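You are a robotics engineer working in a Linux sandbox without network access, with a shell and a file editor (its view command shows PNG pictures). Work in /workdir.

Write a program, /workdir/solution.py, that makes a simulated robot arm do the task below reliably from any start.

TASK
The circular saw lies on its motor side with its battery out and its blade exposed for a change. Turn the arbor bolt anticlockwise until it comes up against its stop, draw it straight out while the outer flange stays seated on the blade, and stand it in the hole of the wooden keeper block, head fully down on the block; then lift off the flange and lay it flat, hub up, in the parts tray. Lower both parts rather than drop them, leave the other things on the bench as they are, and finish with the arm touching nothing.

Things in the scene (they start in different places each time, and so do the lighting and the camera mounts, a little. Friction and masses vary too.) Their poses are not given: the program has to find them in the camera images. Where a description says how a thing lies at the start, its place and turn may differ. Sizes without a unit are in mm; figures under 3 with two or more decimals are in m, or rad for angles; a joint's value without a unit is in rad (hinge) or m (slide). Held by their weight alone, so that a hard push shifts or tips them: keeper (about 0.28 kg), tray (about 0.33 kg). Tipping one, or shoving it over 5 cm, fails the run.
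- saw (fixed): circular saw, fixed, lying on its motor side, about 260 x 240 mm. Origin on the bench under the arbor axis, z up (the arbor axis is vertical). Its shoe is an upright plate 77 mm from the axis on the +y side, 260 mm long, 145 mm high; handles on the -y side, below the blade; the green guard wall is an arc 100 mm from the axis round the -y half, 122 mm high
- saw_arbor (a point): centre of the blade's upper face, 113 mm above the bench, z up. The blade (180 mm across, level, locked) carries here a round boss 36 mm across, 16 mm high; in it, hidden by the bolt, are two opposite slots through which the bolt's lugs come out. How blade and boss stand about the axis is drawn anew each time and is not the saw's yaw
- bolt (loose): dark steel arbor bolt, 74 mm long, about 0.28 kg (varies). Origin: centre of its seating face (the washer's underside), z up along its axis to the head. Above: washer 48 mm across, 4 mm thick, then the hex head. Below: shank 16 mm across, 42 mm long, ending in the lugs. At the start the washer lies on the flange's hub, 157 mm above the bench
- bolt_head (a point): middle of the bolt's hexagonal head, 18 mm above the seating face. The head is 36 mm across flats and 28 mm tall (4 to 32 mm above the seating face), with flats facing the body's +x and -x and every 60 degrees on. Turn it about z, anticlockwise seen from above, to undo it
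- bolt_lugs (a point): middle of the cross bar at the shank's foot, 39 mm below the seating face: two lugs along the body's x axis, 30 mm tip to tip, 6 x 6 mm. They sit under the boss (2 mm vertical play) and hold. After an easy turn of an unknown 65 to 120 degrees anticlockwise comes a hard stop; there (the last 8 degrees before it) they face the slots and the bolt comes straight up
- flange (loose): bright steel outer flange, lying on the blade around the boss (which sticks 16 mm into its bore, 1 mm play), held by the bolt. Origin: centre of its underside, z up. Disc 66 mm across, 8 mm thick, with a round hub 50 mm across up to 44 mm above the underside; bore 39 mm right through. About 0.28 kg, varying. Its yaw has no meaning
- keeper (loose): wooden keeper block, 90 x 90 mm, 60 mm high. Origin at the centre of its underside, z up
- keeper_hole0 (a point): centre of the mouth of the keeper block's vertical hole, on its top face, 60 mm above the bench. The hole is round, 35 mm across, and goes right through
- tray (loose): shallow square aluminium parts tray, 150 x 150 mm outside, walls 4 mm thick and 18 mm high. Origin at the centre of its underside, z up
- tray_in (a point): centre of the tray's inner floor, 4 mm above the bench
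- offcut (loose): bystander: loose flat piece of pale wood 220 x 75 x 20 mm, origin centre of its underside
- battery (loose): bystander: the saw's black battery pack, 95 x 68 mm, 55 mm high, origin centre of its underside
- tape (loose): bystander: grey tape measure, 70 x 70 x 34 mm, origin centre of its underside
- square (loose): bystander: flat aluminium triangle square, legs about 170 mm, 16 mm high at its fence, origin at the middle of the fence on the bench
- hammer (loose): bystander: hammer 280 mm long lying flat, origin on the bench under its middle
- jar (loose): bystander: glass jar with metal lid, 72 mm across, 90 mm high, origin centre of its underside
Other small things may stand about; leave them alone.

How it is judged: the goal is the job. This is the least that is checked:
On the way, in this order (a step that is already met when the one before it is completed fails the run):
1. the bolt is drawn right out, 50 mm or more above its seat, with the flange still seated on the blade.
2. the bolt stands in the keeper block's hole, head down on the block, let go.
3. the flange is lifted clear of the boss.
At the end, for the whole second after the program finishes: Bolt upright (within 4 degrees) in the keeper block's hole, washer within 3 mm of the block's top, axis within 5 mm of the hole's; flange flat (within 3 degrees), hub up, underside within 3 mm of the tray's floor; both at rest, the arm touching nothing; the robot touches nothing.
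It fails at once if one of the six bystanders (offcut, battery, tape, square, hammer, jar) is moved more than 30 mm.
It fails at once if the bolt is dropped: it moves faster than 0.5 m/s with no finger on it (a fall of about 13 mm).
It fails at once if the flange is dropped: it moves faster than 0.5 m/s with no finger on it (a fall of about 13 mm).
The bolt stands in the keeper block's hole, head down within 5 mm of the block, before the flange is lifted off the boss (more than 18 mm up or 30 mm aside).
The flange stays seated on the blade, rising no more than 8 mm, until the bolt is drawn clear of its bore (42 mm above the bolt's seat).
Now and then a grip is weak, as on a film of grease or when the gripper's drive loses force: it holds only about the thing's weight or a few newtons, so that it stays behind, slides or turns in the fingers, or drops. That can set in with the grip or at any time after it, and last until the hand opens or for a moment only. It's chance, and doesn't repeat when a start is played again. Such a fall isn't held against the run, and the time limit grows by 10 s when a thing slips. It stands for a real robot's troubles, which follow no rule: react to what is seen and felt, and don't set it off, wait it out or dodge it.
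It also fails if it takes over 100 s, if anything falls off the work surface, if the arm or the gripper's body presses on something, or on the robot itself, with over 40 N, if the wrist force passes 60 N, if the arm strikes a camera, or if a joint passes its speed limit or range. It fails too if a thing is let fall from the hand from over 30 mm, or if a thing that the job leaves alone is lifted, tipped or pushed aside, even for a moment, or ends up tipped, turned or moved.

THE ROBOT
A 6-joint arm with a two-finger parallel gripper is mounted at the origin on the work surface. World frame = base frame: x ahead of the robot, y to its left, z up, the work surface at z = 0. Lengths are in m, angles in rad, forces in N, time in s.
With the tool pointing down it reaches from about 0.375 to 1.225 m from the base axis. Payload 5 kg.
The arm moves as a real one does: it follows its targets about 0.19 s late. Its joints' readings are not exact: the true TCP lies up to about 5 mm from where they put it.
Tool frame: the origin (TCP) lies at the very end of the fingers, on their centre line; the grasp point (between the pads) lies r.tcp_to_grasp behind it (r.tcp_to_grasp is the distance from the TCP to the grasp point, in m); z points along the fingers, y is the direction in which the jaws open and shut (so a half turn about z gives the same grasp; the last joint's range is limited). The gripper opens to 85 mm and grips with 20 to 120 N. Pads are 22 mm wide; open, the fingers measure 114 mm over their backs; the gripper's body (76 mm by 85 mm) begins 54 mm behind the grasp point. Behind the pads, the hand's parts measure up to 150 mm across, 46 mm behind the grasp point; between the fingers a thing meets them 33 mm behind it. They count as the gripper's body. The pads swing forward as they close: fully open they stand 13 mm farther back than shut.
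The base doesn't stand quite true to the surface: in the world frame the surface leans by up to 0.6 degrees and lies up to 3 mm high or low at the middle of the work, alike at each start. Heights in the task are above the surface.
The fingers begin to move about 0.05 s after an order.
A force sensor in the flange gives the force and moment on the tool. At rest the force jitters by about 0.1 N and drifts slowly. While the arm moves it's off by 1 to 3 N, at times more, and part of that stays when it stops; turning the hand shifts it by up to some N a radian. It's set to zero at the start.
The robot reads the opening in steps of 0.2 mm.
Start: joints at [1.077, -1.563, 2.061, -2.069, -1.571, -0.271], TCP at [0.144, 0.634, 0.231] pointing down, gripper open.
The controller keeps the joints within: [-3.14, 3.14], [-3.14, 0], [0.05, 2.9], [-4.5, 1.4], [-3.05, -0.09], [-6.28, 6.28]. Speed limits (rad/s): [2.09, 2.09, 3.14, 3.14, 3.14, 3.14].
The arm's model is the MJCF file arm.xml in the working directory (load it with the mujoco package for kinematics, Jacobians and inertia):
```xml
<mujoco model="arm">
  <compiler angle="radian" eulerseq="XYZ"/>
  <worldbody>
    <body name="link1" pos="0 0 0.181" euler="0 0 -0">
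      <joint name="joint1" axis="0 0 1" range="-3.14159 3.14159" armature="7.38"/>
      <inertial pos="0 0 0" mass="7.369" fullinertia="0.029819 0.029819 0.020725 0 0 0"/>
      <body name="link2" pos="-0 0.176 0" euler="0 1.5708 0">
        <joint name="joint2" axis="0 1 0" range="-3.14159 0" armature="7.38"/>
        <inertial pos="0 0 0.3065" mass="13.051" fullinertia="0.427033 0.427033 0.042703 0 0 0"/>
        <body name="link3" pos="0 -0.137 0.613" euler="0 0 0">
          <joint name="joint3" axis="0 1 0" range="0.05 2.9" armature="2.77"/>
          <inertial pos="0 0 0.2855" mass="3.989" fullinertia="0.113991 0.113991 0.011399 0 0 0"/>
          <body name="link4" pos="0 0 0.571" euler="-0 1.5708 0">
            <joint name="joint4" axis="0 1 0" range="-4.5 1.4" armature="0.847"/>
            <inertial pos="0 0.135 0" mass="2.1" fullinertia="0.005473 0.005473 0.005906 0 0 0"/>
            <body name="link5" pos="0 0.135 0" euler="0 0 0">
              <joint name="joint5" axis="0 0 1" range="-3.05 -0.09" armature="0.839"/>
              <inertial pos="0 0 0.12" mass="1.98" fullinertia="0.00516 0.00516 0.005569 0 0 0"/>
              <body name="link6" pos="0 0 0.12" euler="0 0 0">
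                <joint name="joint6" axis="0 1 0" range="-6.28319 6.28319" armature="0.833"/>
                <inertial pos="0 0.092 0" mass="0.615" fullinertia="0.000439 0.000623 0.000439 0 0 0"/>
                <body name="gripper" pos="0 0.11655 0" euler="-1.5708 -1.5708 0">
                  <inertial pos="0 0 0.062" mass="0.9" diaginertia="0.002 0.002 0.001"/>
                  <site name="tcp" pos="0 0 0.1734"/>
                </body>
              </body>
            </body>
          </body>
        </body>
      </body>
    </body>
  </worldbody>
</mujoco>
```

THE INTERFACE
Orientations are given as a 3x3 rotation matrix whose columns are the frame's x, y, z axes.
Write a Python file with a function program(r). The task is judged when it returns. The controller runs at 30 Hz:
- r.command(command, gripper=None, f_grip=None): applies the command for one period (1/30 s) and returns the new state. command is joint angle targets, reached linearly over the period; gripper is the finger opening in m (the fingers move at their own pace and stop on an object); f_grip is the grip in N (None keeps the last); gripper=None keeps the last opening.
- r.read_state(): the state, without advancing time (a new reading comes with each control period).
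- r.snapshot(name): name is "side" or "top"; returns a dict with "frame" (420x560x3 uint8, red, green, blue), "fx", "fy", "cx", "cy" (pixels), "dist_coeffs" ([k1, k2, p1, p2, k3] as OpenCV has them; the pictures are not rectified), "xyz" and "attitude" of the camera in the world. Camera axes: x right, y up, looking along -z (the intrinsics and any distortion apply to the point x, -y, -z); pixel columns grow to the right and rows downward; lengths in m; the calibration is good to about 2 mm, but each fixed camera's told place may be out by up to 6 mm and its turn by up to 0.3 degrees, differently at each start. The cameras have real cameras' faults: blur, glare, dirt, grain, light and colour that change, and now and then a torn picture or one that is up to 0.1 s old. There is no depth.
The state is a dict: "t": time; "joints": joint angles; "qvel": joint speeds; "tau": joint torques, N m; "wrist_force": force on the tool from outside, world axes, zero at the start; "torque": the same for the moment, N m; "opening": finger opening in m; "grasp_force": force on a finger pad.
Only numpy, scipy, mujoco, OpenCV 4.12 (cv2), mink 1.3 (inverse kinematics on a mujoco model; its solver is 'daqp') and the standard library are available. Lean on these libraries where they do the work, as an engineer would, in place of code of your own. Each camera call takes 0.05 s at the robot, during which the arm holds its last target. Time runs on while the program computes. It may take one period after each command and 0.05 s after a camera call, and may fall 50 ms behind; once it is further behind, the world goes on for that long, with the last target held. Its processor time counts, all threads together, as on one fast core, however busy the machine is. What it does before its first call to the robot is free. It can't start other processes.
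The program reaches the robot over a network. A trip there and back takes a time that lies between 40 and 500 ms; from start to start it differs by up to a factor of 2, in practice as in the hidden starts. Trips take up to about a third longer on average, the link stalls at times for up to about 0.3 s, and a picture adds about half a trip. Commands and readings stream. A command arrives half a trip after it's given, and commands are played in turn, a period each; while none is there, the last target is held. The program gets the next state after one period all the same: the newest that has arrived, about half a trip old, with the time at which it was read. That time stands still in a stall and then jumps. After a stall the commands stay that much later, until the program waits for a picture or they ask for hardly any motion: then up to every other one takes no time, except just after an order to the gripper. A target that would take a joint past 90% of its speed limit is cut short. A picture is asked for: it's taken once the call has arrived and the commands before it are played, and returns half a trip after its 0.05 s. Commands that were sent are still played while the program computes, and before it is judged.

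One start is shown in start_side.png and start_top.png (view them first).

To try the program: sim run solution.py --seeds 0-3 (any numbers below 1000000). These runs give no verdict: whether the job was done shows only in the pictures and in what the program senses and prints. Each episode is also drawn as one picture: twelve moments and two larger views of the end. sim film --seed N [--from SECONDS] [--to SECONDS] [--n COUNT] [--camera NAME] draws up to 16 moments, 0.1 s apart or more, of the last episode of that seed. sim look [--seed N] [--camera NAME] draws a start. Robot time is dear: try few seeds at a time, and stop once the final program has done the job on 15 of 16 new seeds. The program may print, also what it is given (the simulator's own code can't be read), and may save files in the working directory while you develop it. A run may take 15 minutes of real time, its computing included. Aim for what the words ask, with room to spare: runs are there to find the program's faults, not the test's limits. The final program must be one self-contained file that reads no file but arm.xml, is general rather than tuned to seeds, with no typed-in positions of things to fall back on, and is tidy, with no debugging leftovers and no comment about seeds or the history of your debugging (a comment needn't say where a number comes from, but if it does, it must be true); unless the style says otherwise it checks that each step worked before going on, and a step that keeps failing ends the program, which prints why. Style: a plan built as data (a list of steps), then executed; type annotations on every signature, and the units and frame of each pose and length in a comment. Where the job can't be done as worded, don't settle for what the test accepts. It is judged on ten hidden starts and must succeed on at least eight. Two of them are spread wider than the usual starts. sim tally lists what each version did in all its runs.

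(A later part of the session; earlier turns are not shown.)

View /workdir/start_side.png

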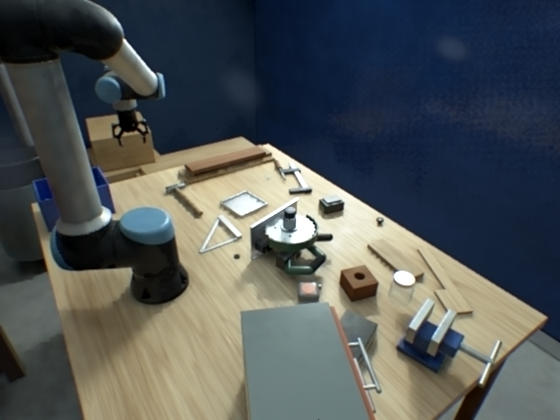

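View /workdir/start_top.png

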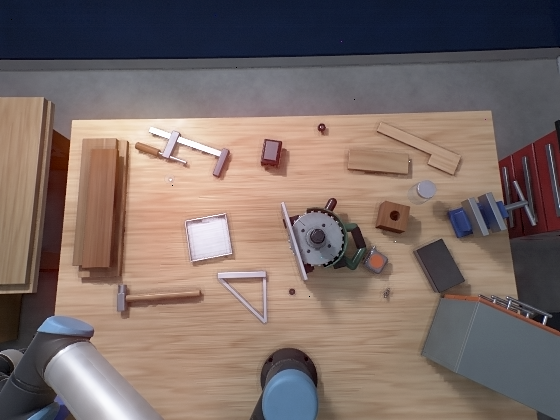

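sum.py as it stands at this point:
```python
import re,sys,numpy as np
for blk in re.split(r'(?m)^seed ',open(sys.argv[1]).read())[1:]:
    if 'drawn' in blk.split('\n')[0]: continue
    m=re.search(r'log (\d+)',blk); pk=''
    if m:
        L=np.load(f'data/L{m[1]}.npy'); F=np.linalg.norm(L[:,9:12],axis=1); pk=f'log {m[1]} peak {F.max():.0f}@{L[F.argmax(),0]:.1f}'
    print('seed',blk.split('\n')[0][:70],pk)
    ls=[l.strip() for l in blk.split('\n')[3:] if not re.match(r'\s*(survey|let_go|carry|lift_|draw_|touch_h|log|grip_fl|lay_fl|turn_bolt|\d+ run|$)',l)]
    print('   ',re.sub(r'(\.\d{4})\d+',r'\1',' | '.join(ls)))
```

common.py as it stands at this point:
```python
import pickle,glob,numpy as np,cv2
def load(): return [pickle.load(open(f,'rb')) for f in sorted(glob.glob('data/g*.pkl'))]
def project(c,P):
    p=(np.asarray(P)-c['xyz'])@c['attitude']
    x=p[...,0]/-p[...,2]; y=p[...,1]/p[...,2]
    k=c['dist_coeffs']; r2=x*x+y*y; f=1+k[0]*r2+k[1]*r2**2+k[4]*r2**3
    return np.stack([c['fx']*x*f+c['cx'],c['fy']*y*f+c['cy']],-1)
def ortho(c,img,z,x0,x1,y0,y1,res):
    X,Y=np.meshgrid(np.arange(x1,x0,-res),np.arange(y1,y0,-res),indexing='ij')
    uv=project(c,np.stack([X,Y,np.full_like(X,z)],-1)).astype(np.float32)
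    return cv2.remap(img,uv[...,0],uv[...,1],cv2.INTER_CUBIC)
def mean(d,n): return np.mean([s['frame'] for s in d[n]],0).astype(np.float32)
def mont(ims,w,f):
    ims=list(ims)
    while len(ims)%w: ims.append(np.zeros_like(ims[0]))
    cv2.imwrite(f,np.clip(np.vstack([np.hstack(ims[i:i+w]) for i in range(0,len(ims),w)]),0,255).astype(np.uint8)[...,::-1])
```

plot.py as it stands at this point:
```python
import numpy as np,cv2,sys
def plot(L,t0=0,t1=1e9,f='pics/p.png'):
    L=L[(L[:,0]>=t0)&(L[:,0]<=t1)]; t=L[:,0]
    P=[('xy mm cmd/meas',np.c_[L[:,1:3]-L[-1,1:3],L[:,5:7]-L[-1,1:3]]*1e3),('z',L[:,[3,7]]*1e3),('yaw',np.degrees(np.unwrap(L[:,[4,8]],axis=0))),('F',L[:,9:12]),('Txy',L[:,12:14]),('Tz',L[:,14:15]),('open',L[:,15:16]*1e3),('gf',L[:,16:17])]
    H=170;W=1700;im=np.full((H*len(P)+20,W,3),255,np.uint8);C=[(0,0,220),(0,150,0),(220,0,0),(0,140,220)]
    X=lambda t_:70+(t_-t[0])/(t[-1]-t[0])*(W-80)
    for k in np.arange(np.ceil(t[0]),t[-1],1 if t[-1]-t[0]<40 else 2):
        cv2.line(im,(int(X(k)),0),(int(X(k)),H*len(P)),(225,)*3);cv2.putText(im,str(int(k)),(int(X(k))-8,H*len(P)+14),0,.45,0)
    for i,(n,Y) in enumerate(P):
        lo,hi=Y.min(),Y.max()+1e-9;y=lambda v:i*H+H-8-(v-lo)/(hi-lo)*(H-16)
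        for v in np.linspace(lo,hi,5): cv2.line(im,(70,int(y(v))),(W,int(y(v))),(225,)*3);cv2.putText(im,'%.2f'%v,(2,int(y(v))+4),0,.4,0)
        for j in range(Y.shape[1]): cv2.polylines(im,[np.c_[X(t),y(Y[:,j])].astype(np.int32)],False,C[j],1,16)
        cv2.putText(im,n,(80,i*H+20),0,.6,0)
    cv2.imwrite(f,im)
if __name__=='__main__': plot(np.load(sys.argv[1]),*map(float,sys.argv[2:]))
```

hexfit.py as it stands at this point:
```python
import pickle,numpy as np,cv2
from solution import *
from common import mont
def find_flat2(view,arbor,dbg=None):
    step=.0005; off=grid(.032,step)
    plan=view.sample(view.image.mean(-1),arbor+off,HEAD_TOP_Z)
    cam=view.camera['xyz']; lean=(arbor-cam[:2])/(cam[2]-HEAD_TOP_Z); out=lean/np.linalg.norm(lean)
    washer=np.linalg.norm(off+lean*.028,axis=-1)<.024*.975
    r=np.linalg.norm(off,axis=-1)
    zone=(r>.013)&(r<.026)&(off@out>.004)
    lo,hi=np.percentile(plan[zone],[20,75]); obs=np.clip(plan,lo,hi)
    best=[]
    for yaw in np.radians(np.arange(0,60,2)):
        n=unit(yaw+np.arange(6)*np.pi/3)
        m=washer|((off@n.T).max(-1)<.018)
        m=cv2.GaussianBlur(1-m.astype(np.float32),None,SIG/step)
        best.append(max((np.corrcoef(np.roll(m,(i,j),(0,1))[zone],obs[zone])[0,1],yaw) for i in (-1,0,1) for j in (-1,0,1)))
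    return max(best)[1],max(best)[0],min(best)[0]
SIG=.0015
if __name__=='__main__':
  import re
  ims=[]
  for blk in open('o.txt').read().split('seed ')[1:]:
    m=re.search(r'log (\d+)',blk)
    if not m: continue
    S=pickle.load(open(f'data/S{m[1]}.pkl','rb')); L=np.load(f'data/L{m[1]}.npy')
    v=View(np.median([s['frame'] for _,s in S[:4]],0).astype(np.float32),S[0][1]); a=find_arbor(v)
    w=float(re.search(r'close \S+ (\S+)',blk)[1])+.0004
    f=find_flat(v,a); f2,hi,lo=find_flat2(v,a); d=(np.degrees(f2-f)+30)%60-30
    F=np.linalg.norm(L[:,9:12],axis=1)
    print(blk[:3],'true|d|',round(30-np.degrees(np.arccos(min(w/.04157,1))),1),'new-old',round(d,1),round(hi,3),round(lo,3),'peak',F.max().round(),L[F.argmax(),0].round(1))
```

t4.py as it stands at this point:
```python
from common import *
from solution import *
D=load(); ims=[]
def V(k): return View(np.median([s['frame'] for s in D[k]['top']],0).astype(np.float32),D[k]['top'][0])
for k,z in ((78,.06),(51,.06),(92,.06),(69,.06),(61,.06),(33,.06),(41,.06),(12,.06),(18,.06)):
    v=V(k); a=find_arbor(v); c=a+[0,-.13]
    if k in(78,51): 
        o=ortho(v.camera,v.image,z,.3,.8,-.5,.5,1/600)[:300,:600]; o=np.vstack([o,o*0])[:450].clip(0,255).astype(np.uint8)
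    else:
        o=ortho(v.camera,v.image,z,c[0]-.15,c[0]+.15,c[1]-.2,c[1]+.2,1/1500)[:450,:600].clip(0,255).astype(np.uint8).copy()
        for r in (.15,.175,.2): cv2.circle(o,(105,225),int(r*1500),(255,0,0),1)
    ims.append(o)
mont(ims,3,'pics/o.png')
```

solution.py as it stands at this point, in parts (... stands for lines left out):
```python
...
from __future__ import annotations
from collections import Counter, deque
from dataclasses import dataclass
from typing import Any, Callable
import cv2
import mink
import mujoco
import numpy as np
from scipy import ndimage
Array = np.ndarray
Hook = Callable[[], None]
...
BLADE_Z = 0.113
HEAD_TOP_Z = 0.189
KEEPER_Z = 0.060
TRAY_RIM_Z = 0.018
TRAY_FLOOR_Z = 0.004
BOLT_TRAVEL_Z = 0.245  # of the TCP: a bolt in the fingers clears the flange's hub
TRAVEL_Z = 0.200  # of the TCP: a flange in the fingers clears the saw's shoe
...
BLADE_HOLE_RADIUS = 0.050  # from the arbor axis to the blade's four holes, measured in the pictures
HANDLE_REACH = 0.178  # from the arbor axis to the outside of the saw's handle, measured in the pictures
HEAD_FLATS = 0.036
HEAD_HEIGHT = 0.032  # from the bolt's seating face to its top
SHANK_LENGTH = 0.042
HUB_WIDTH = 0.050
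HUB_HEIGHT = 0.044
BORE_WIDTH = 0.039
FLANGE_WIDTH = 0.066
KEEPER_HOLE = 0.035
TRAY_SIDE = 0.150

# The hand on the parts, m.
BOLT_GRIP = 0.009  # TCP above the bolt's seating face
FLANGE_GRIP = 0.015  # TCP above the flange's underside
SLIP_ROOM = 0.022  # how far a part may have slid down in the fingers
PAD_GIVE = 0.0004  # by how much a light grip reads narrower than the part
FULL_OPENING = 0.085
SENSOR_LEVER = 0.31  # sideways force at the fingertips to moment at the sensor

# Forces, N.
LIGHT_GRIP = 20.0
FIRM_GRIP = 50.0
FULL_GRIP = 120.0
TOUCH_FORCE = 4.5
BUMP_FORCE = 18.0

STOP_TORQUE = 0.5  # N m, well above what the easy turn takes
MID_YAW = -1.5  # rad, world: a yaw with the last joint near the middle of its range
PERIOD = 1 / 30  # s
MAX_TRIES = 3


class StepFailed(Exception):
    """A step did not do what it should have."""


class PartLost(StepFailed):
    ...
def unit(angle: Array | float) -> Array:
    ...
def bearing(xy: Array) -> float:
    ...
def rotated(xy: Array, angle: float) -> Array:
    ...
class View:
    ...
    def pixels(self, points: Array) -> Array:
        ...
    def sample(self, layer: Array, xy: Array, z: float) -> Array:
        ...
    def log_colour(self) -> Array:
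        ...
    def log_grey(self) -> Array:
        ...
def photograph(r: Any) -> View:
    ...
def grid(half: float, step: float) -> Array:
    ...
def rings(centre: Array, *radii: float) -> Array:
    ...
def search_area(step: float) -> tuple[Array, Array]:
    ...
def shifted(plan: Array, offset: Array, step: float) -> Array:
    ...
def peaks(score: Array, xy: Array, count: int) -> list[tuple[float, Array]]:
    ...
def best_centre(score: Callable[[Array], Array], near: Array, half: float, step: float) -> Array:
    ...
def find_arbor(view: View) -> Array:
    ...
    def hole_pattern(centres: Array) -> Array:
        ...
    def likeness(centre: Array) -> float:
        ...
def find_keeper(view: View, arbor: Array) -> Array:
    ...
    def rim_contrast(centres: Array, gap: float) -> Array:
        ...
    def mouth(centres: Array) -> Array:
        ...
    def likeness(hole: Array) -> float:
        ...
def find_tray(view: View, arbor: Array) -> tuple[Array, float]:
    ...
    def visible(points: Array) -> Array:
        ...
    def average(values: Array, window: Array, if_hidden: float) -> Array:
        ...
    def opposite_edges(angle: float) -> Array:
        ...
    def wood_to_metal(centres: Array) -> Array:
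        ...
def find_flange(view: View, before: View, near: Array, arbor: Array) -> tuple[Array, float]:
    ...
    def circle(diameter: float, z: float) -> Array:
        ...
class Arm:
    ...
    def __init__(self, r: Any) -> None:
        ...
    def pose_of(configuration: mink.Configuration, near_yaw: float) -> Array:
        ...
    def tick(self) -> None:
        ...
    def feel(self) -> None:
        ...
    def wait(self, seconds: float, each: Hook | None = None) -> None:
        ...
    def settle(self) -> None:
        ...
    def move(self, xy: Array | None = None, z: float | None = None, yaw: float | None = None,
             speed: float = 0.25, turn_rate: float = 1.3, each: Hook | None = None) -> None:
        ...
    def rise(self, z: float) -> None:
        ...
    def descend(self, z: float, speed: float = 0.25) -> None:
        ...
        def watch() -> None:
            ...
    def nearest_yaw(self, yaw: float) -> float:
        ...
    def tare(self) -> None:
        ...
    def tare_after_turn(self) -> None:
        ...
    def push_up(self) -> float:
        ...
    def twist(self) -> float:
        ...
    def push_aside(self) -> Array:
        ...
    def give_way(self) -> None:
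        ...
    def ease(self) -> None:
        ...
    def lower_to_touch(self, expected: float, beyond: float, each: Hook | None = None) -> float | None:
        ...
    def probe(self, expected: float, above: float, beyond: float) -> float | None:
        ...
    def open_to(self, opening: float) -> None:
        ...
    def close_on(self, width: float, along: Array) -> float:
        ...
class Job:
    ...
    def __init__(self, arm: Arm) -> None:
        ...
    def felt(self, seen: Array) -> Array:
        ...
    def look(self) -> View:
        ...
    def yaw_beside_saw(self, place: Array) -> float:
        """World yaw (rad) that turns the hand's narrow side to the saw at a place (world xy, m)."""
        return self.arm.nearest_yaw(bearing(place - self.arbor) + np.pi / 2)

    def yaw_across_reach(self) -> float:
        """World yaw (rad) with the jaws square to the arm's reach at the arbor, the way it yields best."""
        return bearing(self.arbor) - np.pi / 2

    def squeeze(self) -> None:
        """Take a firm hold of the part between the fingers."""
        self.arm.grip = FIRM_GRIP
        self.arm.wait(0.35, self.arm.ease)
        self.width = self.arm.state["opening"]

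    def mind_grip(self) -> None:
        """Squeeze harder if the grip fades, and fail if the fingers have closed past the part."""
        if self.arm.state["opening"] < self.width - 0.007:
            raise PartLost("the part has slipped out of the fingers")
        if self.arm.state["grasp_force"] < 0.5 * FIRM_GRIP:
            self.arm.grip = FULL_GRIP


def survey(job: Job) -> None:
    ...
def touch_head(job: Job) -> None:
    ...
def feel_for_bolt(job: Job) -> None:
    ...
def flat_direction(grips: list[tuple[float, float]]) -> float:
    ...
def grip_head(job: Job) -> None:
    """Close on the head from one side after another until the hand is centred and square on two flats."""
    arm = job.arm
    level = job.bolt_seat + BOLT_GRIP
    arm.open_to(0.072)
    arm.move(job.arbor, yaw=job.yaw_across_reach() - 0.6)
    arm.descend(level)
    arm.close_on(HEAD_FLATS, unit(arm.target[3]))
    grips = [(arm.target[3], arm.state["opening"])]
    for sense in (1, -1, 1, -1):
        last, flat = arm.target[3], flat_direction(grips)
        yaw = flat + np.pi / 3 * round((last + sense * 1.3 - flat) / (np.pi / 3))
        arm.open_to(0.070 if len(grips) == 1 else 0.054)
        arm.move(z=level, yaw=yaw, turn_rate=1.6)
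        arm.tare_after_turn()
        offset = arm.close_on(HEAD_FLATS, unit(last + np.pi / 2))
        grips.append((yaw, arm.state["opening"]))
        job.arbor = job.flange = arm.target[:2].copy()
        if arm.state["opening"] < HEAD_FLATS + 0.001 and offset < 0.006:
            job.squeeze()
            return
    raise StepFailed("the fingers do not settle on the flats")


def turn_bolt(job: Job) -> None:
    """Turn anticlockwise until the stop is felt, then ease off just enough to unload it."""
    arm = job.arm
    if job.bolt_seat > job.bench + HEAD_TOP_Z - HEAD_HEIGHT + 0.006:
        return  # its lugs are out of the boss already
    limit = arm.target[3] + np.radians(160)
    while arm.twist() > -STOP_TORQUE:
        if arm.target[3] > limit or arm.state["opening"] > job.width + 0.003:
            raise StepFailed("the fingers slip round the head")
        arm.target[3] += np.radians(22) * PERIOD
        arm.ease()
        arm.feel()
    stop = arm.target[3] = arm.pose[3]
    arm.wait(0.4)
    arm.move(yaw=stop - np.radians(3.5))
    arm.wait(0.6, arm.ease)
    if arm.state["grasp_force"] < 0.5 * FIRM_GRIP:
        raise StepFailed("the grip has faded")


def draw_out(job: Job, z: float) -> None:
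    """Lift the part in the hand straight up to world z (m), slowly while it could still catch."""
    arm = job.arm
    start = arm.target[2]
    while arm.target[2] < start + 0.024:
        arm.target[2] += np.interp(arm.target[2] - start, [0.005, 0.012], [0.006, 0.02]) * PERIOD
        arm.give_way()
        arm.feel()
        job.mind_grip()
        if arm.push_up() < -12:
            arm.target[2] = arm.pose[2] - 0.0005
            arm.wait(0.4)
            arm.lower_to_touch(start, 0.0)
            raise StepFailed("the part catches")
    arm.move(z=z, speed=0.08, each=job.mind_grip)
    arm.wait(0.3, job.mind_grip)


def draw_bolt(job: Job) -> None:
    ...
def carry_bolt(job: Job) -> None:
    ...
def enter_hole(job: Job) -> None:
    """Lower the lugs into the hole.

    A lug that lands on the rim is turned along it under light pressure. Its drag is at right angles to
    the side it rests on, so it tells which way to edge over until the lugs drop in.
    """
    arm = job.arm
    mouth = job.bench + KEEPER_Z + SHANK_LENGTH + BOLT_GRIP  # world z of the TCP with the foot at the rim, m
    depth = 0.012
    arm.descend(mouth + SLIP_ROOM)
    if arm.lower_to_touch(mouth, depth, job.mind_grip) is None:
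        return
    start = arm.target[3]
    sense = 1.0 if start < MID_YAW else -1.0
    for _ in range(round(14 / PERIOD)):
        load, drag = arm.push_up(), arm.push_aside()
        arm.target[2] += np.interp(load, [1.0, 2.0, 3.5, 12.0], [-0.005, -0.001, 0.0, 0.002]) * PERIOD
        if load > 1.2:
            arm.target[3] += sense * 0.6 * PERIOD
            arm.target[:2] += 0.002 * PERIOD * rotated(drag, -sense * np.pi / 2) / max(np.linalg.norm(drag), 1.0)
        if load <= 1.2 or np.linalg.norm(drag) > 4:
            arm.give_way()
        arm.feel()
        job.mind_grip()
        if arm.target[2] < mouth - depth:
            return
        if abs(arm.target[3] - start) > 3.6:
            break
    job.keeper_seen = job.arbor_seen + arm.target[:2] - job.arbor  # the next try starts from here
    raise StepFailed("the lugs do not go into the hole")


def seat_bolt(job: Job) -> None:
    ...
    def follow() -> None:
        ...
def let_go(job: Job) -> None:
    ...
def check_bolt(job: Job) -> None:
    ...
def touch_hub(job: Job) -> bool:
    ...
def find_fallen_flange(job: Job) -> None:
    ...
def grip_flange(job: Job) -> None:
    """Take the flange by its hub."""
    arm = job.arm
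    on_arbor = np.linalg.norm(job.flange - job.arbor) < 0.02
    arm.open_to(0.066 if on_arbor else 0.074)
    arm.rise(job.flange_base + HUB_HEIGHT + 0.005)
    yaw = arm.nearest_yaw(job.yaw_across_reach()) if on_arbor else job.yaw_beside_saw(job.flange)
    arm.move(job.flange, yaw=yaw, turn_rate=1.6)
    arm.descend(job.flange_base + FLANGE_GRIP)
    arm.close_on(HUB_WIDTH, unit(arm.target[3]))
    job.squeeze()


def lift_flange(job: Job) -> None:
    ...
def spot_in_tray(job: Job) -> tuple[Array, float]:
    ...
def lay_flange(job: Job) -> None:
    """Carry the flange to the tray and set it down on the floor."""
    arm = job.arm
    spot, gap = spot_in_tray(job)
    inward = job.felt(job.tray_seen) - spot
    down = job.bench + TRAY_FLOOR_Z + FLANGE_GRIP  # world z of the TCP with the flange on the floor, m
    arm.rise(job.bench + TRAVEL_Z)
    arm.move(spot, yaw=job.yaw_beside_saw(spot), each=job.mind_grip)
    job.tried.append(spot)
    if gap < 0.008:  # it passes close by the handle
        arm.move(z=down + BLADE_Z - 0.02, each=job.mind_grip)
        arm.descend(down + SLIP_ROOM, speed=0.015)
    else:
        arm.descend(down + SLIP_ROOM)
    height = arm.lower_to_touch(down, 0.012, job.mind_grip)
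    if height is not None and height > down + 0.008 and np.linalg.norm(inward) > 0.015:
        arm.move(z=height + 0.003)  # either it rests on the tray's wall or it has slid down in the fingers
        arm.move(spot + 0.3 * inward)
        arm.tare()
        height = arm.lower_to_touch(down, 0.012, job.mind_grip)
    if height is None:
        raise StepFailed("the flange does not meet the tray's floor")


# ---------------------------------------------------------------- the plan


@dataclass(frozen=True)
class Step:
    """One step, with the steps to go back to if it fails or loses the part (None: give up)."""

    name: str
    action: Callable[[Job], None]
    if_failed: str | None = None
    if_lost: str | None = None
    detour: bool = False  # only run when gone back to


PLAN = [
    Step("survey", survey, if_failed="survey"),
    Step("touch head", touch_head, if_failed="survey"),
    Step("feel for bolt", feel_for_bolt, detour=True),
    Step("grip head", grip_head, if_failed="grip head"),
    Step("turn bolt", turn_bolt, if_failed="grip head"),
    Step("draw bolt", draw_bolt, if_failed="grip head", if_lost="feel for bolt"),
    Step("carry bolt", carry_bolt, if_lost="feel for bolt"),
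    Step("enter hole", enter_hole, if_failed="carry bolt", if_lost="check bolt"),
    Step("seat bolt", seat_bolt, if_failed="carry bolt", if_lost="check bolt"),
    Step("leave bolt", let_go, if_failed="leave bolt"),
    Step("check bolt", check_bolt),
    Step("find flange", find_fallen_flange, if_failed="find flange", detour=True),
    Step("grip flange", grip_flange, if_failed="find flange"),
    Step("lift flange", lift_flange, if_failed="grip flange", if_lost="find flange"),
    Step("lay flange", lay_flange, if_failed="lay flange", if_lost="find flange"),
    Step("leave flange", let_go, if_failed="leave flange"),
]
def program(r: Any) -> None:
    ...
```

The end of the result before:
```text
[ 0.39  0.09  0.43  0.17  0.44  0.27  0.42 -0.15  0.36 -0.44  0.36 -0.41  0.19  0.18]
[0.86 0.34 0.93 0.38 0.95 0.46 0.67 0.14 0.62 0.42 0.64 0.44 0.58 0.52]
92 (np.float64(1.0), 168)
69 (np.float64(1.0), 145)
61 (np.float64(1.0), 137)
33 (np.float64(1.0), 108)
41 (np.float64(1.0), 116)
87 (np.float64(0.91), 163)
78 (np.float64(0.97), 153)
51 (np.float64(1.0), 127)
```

```bash
cd /workdir; cat solution.py wrap.py > e.py; sim run e.py --seeds 168,145,137,108,116,163,153,127 >o.txt; python sum.py o.txt; cat > ends.py <<'E'
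import re,sys,pickle
from common import *
from solution import *
ims=[]
def V(S): return View(np.median([s['frame'] for _,s in S],0).astype(np.float32),S[0][1])
for blk in re.split(r'(?m)^seed ',open(sys.argv[1]).read())[1:]:
    m=re.search(r'log (\d+)',blk)
    if not m: continue
    S=pickle.load(open(f'data/S{m[1]}.pkl','rb'))
    if len(S)<8: continue
    b,v=V(S[:4]),V(S[-4:]); a=find_arbor(b); k=find_keeper(b,a); t,ty=find_tray(b,a)
    try: f=find_flange(v,b,(t+a)/2 if np.linalg.norm(t-a)<.25 else t+[.03,.03],a); print(blk[:4],((f[0]-t)*1e3).round(),f[1])
    except StepFailed as e: print(blk[:4],e); f=None
    row=[]
    for w,p,z,h in((b,k,.06,.065),(v,k,.06,.065),(v,t,.048,.1)):
        o=ortho(v.camera,w.image,z,p[0]-h,p[0]+h,p[1]-h,p[1]+h,h/110)[:220,:220].clip(0,255).astype(np.uint8).copy()
        if z==.06: cv2.circle(o,(110,110),int(.024/h*110),(0,255,0),1)
        elif f: cv2.circle(o,tuple((110-(f[0]-p)[::-1]/h*110).astype(int)),2,(255,0,0),-1)
        row.append(o)
    o=np.hstack(row); cv2.putText(o,blk.split(':')[0],(2,15),0,.5,0); ims.append(o)
mont(ims,3 if len(ims)>8 else 2,'pics/o.png')
E
python ends.py o.txt
```

View /workdir/pics/o.png

```text
seed 168: ran (69.83 s, 0.97 s of it while the program computed) log 024829434 peak 37@61.5
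    Done: the bolt stands in the keeper and the flange lies in the tray. | end 63.5 touches 7s:+1.8 33s:+0.6 45s:+0.8 59s:+18.3 61s:+18.3 gap 8 d 0.191
seed 145: ran (78.68 s, 0.87 s of it while the program computed) log 025657298 peak 30@68.6
    Done: the bolt stands in the keeper and the flange lies in the tray. | end 72.4 touches 7s:+0.6 44s:- 50s:+0.8 68s:+19.1 70s:+19.0 gap -3 d 0.179
seed 137: ran (69.32 s, 0.79 s of it while the program computed) log 022716149 peak 21@44.7
    Done: the bolt stands in the keeper and the flange lies in the tray. | end 63.0 touches 7s:+1.8 38s:- 45s:-0.9 61s:-0.3 gap 17 d 0.201
seed 108: ran (73.44 s, 0.92 s of it while the program computed) log 024093938 peak 32@17.4
    Done: the bolt stands in the keeper and the flange lies in the tray. | end 67.2 touches 7s:+1.4 43s:- 49s:+0.7 65s:+0.4 gap 25 d 0.216
seed 116: ran (66.06 s, 0.81 s of it while the program computed) log 030539703 peak 21@7.5
    Done: the bolt stands in the keeper and the flange lies in the tray. | end 59.8 touches 7s:+1.0 35s:- 41s:-0.1 57s:-0.8 gap 15 d 0.199
seed 163: ran (67.39 s, 0.81 s of it while the program computed) log 031769529 peak 30@59.1
    Done: the bolt stands in the keeper and the flange lies in the tray. | end 61.3 touches 7s:+0.4 38s:- 44s:+1.3 59s:+4.1 gap 25 d 0.215
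seed 153: ran (82.63 s, 0.83 s of it while the program computed) log 034095289 peak 23@74.1
    'turn bolt' failed: the grip has faded. Going on from 'grip head'. | Done: the bolt stands in the keeper and the flange lies in the tray. | end 76.2 touches 7s:+1.0 52s:- 58s:+0.7 74s:+0.9 gap 89 d 0.278
seed 127: ran (69.59 s, 0.83 s of it while the program computed) log 033231530 peak 24@16.8
    Done: the bolt stands in the keeper and the flange lies in the tray. | end 63.2 touches 7s:+1.6 39s:- 45s:-1.0 61s:-0.3 gap 83 d 0.27
168: [ 16. -23.] 0.0
145: [-24.  -9.] 0.0
137: [ 33. -23.] 0.0
108: [  3. -18.] 0.0
116: [ 31. -23.] 0.0
163: [-15. -13.] 0.0
153: [-6.  6.] 0.0
127: [3. 0.] 0.0
```

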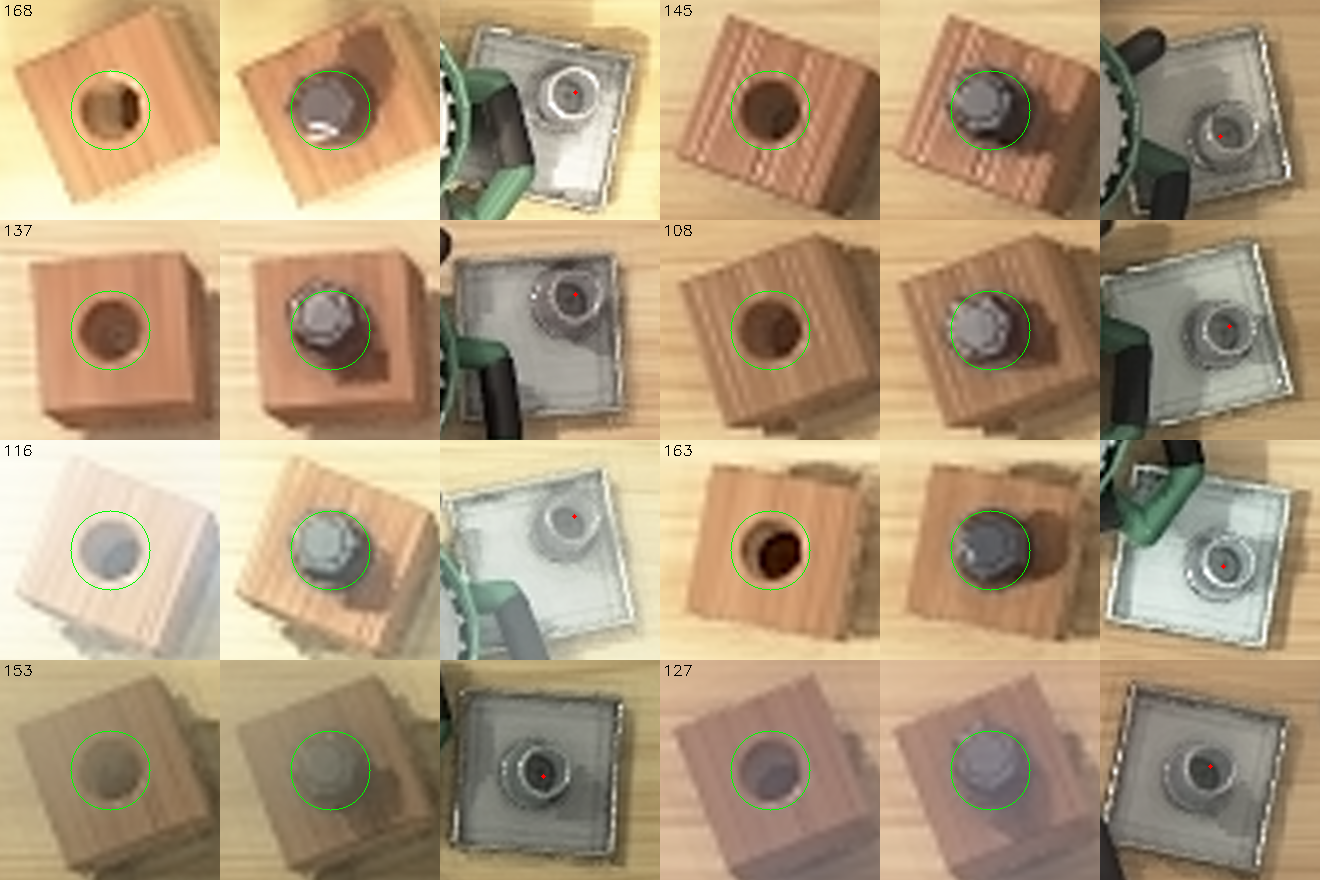

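```bash
cd /workdir; sim tally | tail -2; python plot.py data/L024829434.npy 49 63; sim film --seed 168 --from 59 --to 63.5 --n 4 --camera side;  sim film --seed 145 --from 68.5 --to 72 --n 4 --camera side; ls -t pics | head -3
```

View /workdir/pics/p.png

```text
version 12, e.py: 8 runs, on seeds 108,116,127,137,145,153,163,168; peak wrist force 34 N, highest fall 0 mm, largest shift of a thing to be left alone 0 mm
The program as it stands hasn't run.
picture: /workdir/pics/part_1_168.png
picture: /workdir/pics/part_2_145.png
part_2_145.png
part_1_168.png
p.png
```

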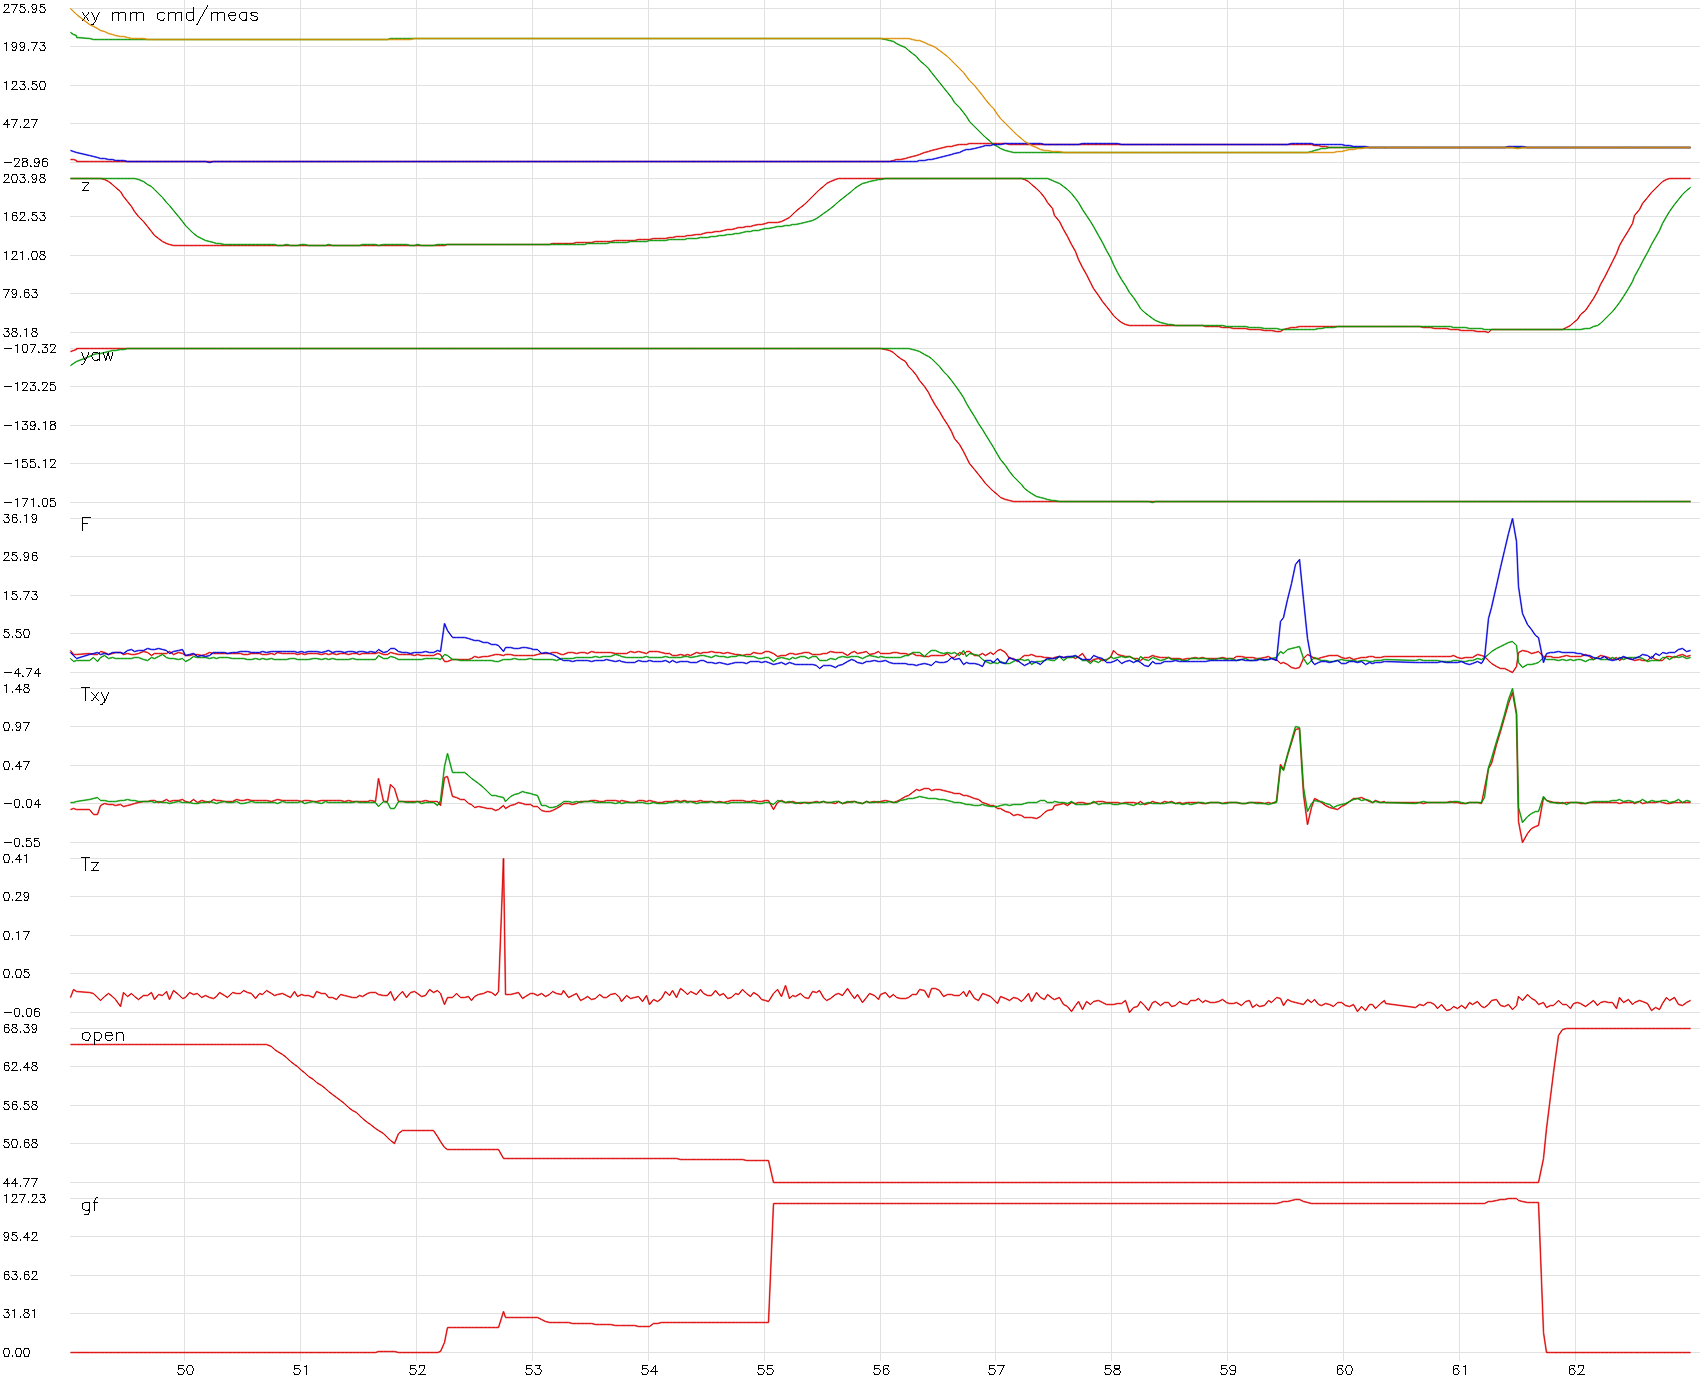

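```bash
cd /workdir; python - <<'E'
import numpy as np
for f in ('025657298','034095289','031769529'):
    L=np.load(f'data/L{f}.npy'); print(f,' '.join(f'{r[0]:.0f}:{r[16]:.0f}' for r in L[::30] if r[16]>1))
s=open('solution.py').read()
def cut(s,a,b,new=''):
    i=s.index(a); j=s.index(b,i); return s[:i]+new+s[j:]
def rep(a,b):
    global s
    assert a in s,a
    s=s.replace(a,b)
rep("SLIP_ROOM = 0.022","SLIP_ROOM = 0.028")
rep("FULL_GRIP = 120.0\n","FULL_GRIP = 120.0\nWEAK_GRIP = 36.0  # a firm grip that reads less than this has faded\n")
s=cut(s,'    def squeeze','    def mind_grip','''    def grip_is_weak(self) -> bool:
        """Whether the pads press far less than a firm grip should."""
        return bool(self.arm.state["grasp_force"] < WEAK_GRIP)

''')
rep("""        if self.arm.state["grasp_force"] < 0.5 * FIRM_GRIP:
            self.arm.grip""","""        if self.grip_is_weak():
            self.arm.grip""")
rep("""offset < 0.006:
            job.squeeze()
            return
    raise StepFailed("the fingers do not settle on the flats")
""","""offset < 0.006:
            return
    raise StepFailed("the fingers do not settle on the flats")


def regrip_head(job: Job) -> None:
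    \"\"\"Let go of the head, wind the hand back by whole flats, and close on it afresh.\"\"\"
    arm = job.arm
    arm.open_to(0.054)
    flats = round((arm.target[3] - job.yaw_across_reach()) / (np.pi / 3))
    arm.move(z=job.bolt_seat + BOLT_GRIP, yaw=arm.target[3] - flats * np.pi / 3, turn_rate=1.6)
    arm.tare()
    arm.close_on(HEAD_FLATS, unit(arm.target[3]))
    if arm.state["opening"] > HEAD_FLATS + 0.002:
        raise StepFailed("the fingers are not on the flats")


def squeeze(job: Job) -> None:
    \"\"\"Take a firm hold of the part between the fingers.\"\"\"
    arm = job.arm
    arm.grip = FIRM_GRIP
    for count in range(25):
        arm.ease()
        arm.feel()
        if count >= 10 and not job.grip_is_weak():
            job.width = arm.state["opening"]
            return
    raise StepFailed("the grip is weak")
""")
rep("""    if arm.state["grasp_force"] < 0.5 * FIRM_GRIP:
        raise StepFailed("the grip has faded")""","""    if job.grip_is_weak():
        raise StepFailed("the grip has faded")""")
rep("""        job.mind_grip()
        if arm.push_up() < -12:
            arm.target[2] = arm.pose[2] - 0.0005
            arm.wait(0.4)
            arm.lower_to_touch(start, 0.0)
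            raise StepFailed("the part catches")
""","""        caught = arm.push_up() < -12
        if caught or (job.grip_is_weak() and arm.target[2] < start + 0.008):
            arm.target[2] = arm.pose[2] - 0.0005
            arm.wait(0.4)
            arm.lower_to_touch(start, 0.0)
            raise StepFailed("the part catches" if caught else "the grip has faded")
        job.mind_grip()
""")
rep('''slowly while it could still catch."""''','''slowly while it could still catch.

    If it catches, or the grip fades while it is hardly off its seat, it is put back.
    """''')
rep("""    arm.close_on(HUB_WIDTH, unit(arm.target[3]))
    job.squeeze()
""","""    arm.close_on(HUB_WIDTH, unit(arm.target[3]))
""")
rep("""    Step("turn bolt", turn_bolt, if_failed="grip head"),
    Step("draw bolt", draw_bolt, if_failed="grip head",""","""    Step("regrip head", regrip_head, if_failed="grip head", detour=True),
    Step("hold bolt", squeeze, if_failed="regrip head"),
    Step("turn bolt", turn_bolt, if_failed="regrip head"),
    Step("draw bolt", draw_bolt, if_failed="regrip head",""")
rep("""    Step("lift flange",""","""    Step("hold flange", squeeze, if_failed="grip flange"),
    Step("lift flange",""")
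rep("MAX_TRIES = 3","MAX_TRIES = 4  # of each step")
open('solution.py','w').write(s)
E
cat > inject.py <<'E'

def _wrap(name,f):
    i=[s.name for s in PLAN].index(name); s=PLAN[i]; done=[]
    def act(job):
        if done: return s.action(job)
        done.append(1); return f(job,s.action)
    PLAN[i]=Step(s.name,act,s.if_failed,s.if_lost,s.detour)
def _behind(job,action):
    a=job.arm; a.open_to(job.width+.008); a.move(z=a.target[2]+.035); a.opening=job.width-.015; a.move(z=a.target[2]+.02); a.wait(.5,job.mind_grip)
def _fade(job,action):
    job.arm.move(z=job.arm.target[2]+.003,speed=.006); job.arm.grip=20; job.arm.wait(.3); action(job)
def _onboss(job,action):
    a=job.arm; z=a.target[2]; action(job); a.move(yaw=a.target[3]-1.2); a.descend(z+.024); print('boss',a.lower_to_touch(z+.014,.014)-z); a.wait(.3); _behind(job,action)
def _bench(job,action):
    a=job.arm; p=job.arbor+np.array(PLACE); a.move(p,yaw=job.yaw_beside_saw(p)); a.descend(job.bench+.025); a.lower_to_touch(job.bench+.015,.01); a.wait(.3); a.open_to(.07); a.move(z=.2); raise PartLost('injected')
def _unsure(job,action): action(job); job.seated=False
def _offset(job,action): job.keeper_seen=job.keeper_seen+np.array(OFF); action(job)
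E
run(){ n=$1; seed=$2; (cat solution.py inject.py; echo "$3"; cat wrap.py) > e$n.py; sim run e$n.py --seeds $seed > o$n.txt; }
run 1 30 "_wrap('draw bolt',_behind); _wrap('lift flange',_behind)"
run 2 127 "PLACE=(-.0,.2); _wrap('lay flange',_bench); _wrap('seat bolt',_unsure)"
run 3 31 "OFF=(.005,.004); _wrap('draw bolt',_fade); _wrap('lift flange',_fade); _wrap('carry bolt',_offset)"
run 4 32 "_wrap('draw bolt',_onboss)"
cat o1.txt o2.txt o3.txt o4.txt > o.txt; python sum.py o.txt; python ends.py o.txt; sim tally | tail -5
```

View /workdir/pics/o.png

```text
025657298 8:9 13:2 14:20 18:2 19:20 23:20 27:20 28:51 29:50 30:50 31:50 32:50 33:51 34:51 35:51 36:51 37:51 38:51 39:51 40:51 41:51 42:51 43:51 44:51 45:51 46:51 47:51 48:51 49:51 50:51 58:5 59:5 60:5 61:123 62:123 63:123 64:123 65:123 66:123 67:123 68:123 69:123 70:123
034095289 18:24 19:23 20:23 21:23 22:24 23:23 30:20 39:1 40:51 41:50 42:50 43:50 44:50 45:50 46:50 47:50 48:50 49:50 50:50 51:50 52:50 53:50 54:50 55:50 56:50 57:50 58:50 64:6 65:21 66:52 67:52 68:52 69:52 70:52 71:52 72:52 73:52 74:52
031769529 13:19 18:20 22:20 23:51 24:51 25:51 26:51 27:54 28:50 29:50 30:50 31:50 32:50 33:50 34:50 35:50 36:50 37:50 38:50 39:50 40:50 41:50 42:50 43:50 44:51 50:20 51:50 52:52 53:52 54:52 55:58 56:58 57:58 58:58 59:58
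seed 30: ran (94.12 s, 0.86 s of it while the program computed) log 053719193 peak 27@77.3
    'draw bolt' failed: the part has slipped out of the fingers. Going on from 'feel for bolt'. | 'lift flange' failed: the part has slipped out of the fingers. Going on from 'find flange'. | Done: the bolt stands in the keeper and the flange lies in the tray. | end 89.2 touches 7s:+1.4 30s:-0.1 55s:- 61s:-0.4 73s:+1.8 87s:+2.2 gap 179 d 0.4
seed 127: stopped at 100.01 s: out of time (100.01 s, 0.9 s of it while the log 064546945 peak 36@70.2
    'lay flange' failed: injected. Going on from 'find flange'.
seed 31: ran (77.01 s, 0.87 s of it while the program computed) log 073035569 peak 23@57.8
    Done: the bolt stands in the keeper and the flange lies in the tray. | end 70.6 touches 7s:+0.5 40s:+0.5 51s:+0.5 68s:+0.3 gap 66 d 0.269
seed 32: ran (92.18 s, 0.85 s of it while the program computed) log 083777013 peak 23@38.0
    boss 0.0139 | 'draw bolt' failed: the part has slipped out of the fingers. Going on from 'feel for bolt'. | Done: the bolt stands in the keeper and the flange lies in the tray. | end 85.9 touches 7s:+1.4 33s:-0.1 38s:+14.1 61s:- 67s:-0.5 84s:-0.2 gap 239 d 0.447
30:  [-1. -7.] 0.0
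127: [-150.  222.] 0.113
31:  [2. 2.] 0.0
32:  [2. 3.] 0.0
version 13, e1.py: 1 runs, on seeds 30; peak wrist force 22 N, highest fall 0 mm, largest shift of a thing to be left alone 0 mm
version 14, e2.py: 1 runs, on seeds 127; peak wrist force 33 N, highest fall 0 mm, largest shift of a thing to be left alone 0 mm
version 15, e3.py: 1 runs, on seeds 31; peak wrist force 17 N, highest fall 0 mm, largest shift of a thing to be left alone 0 mm
version 16, e4.py: 1 runs, on seeds 32; peak wrist force 20 N, highest fall 0 mm, largest shift of a thing to be left alone 0 mm
The program as it stands hasn't run.
```

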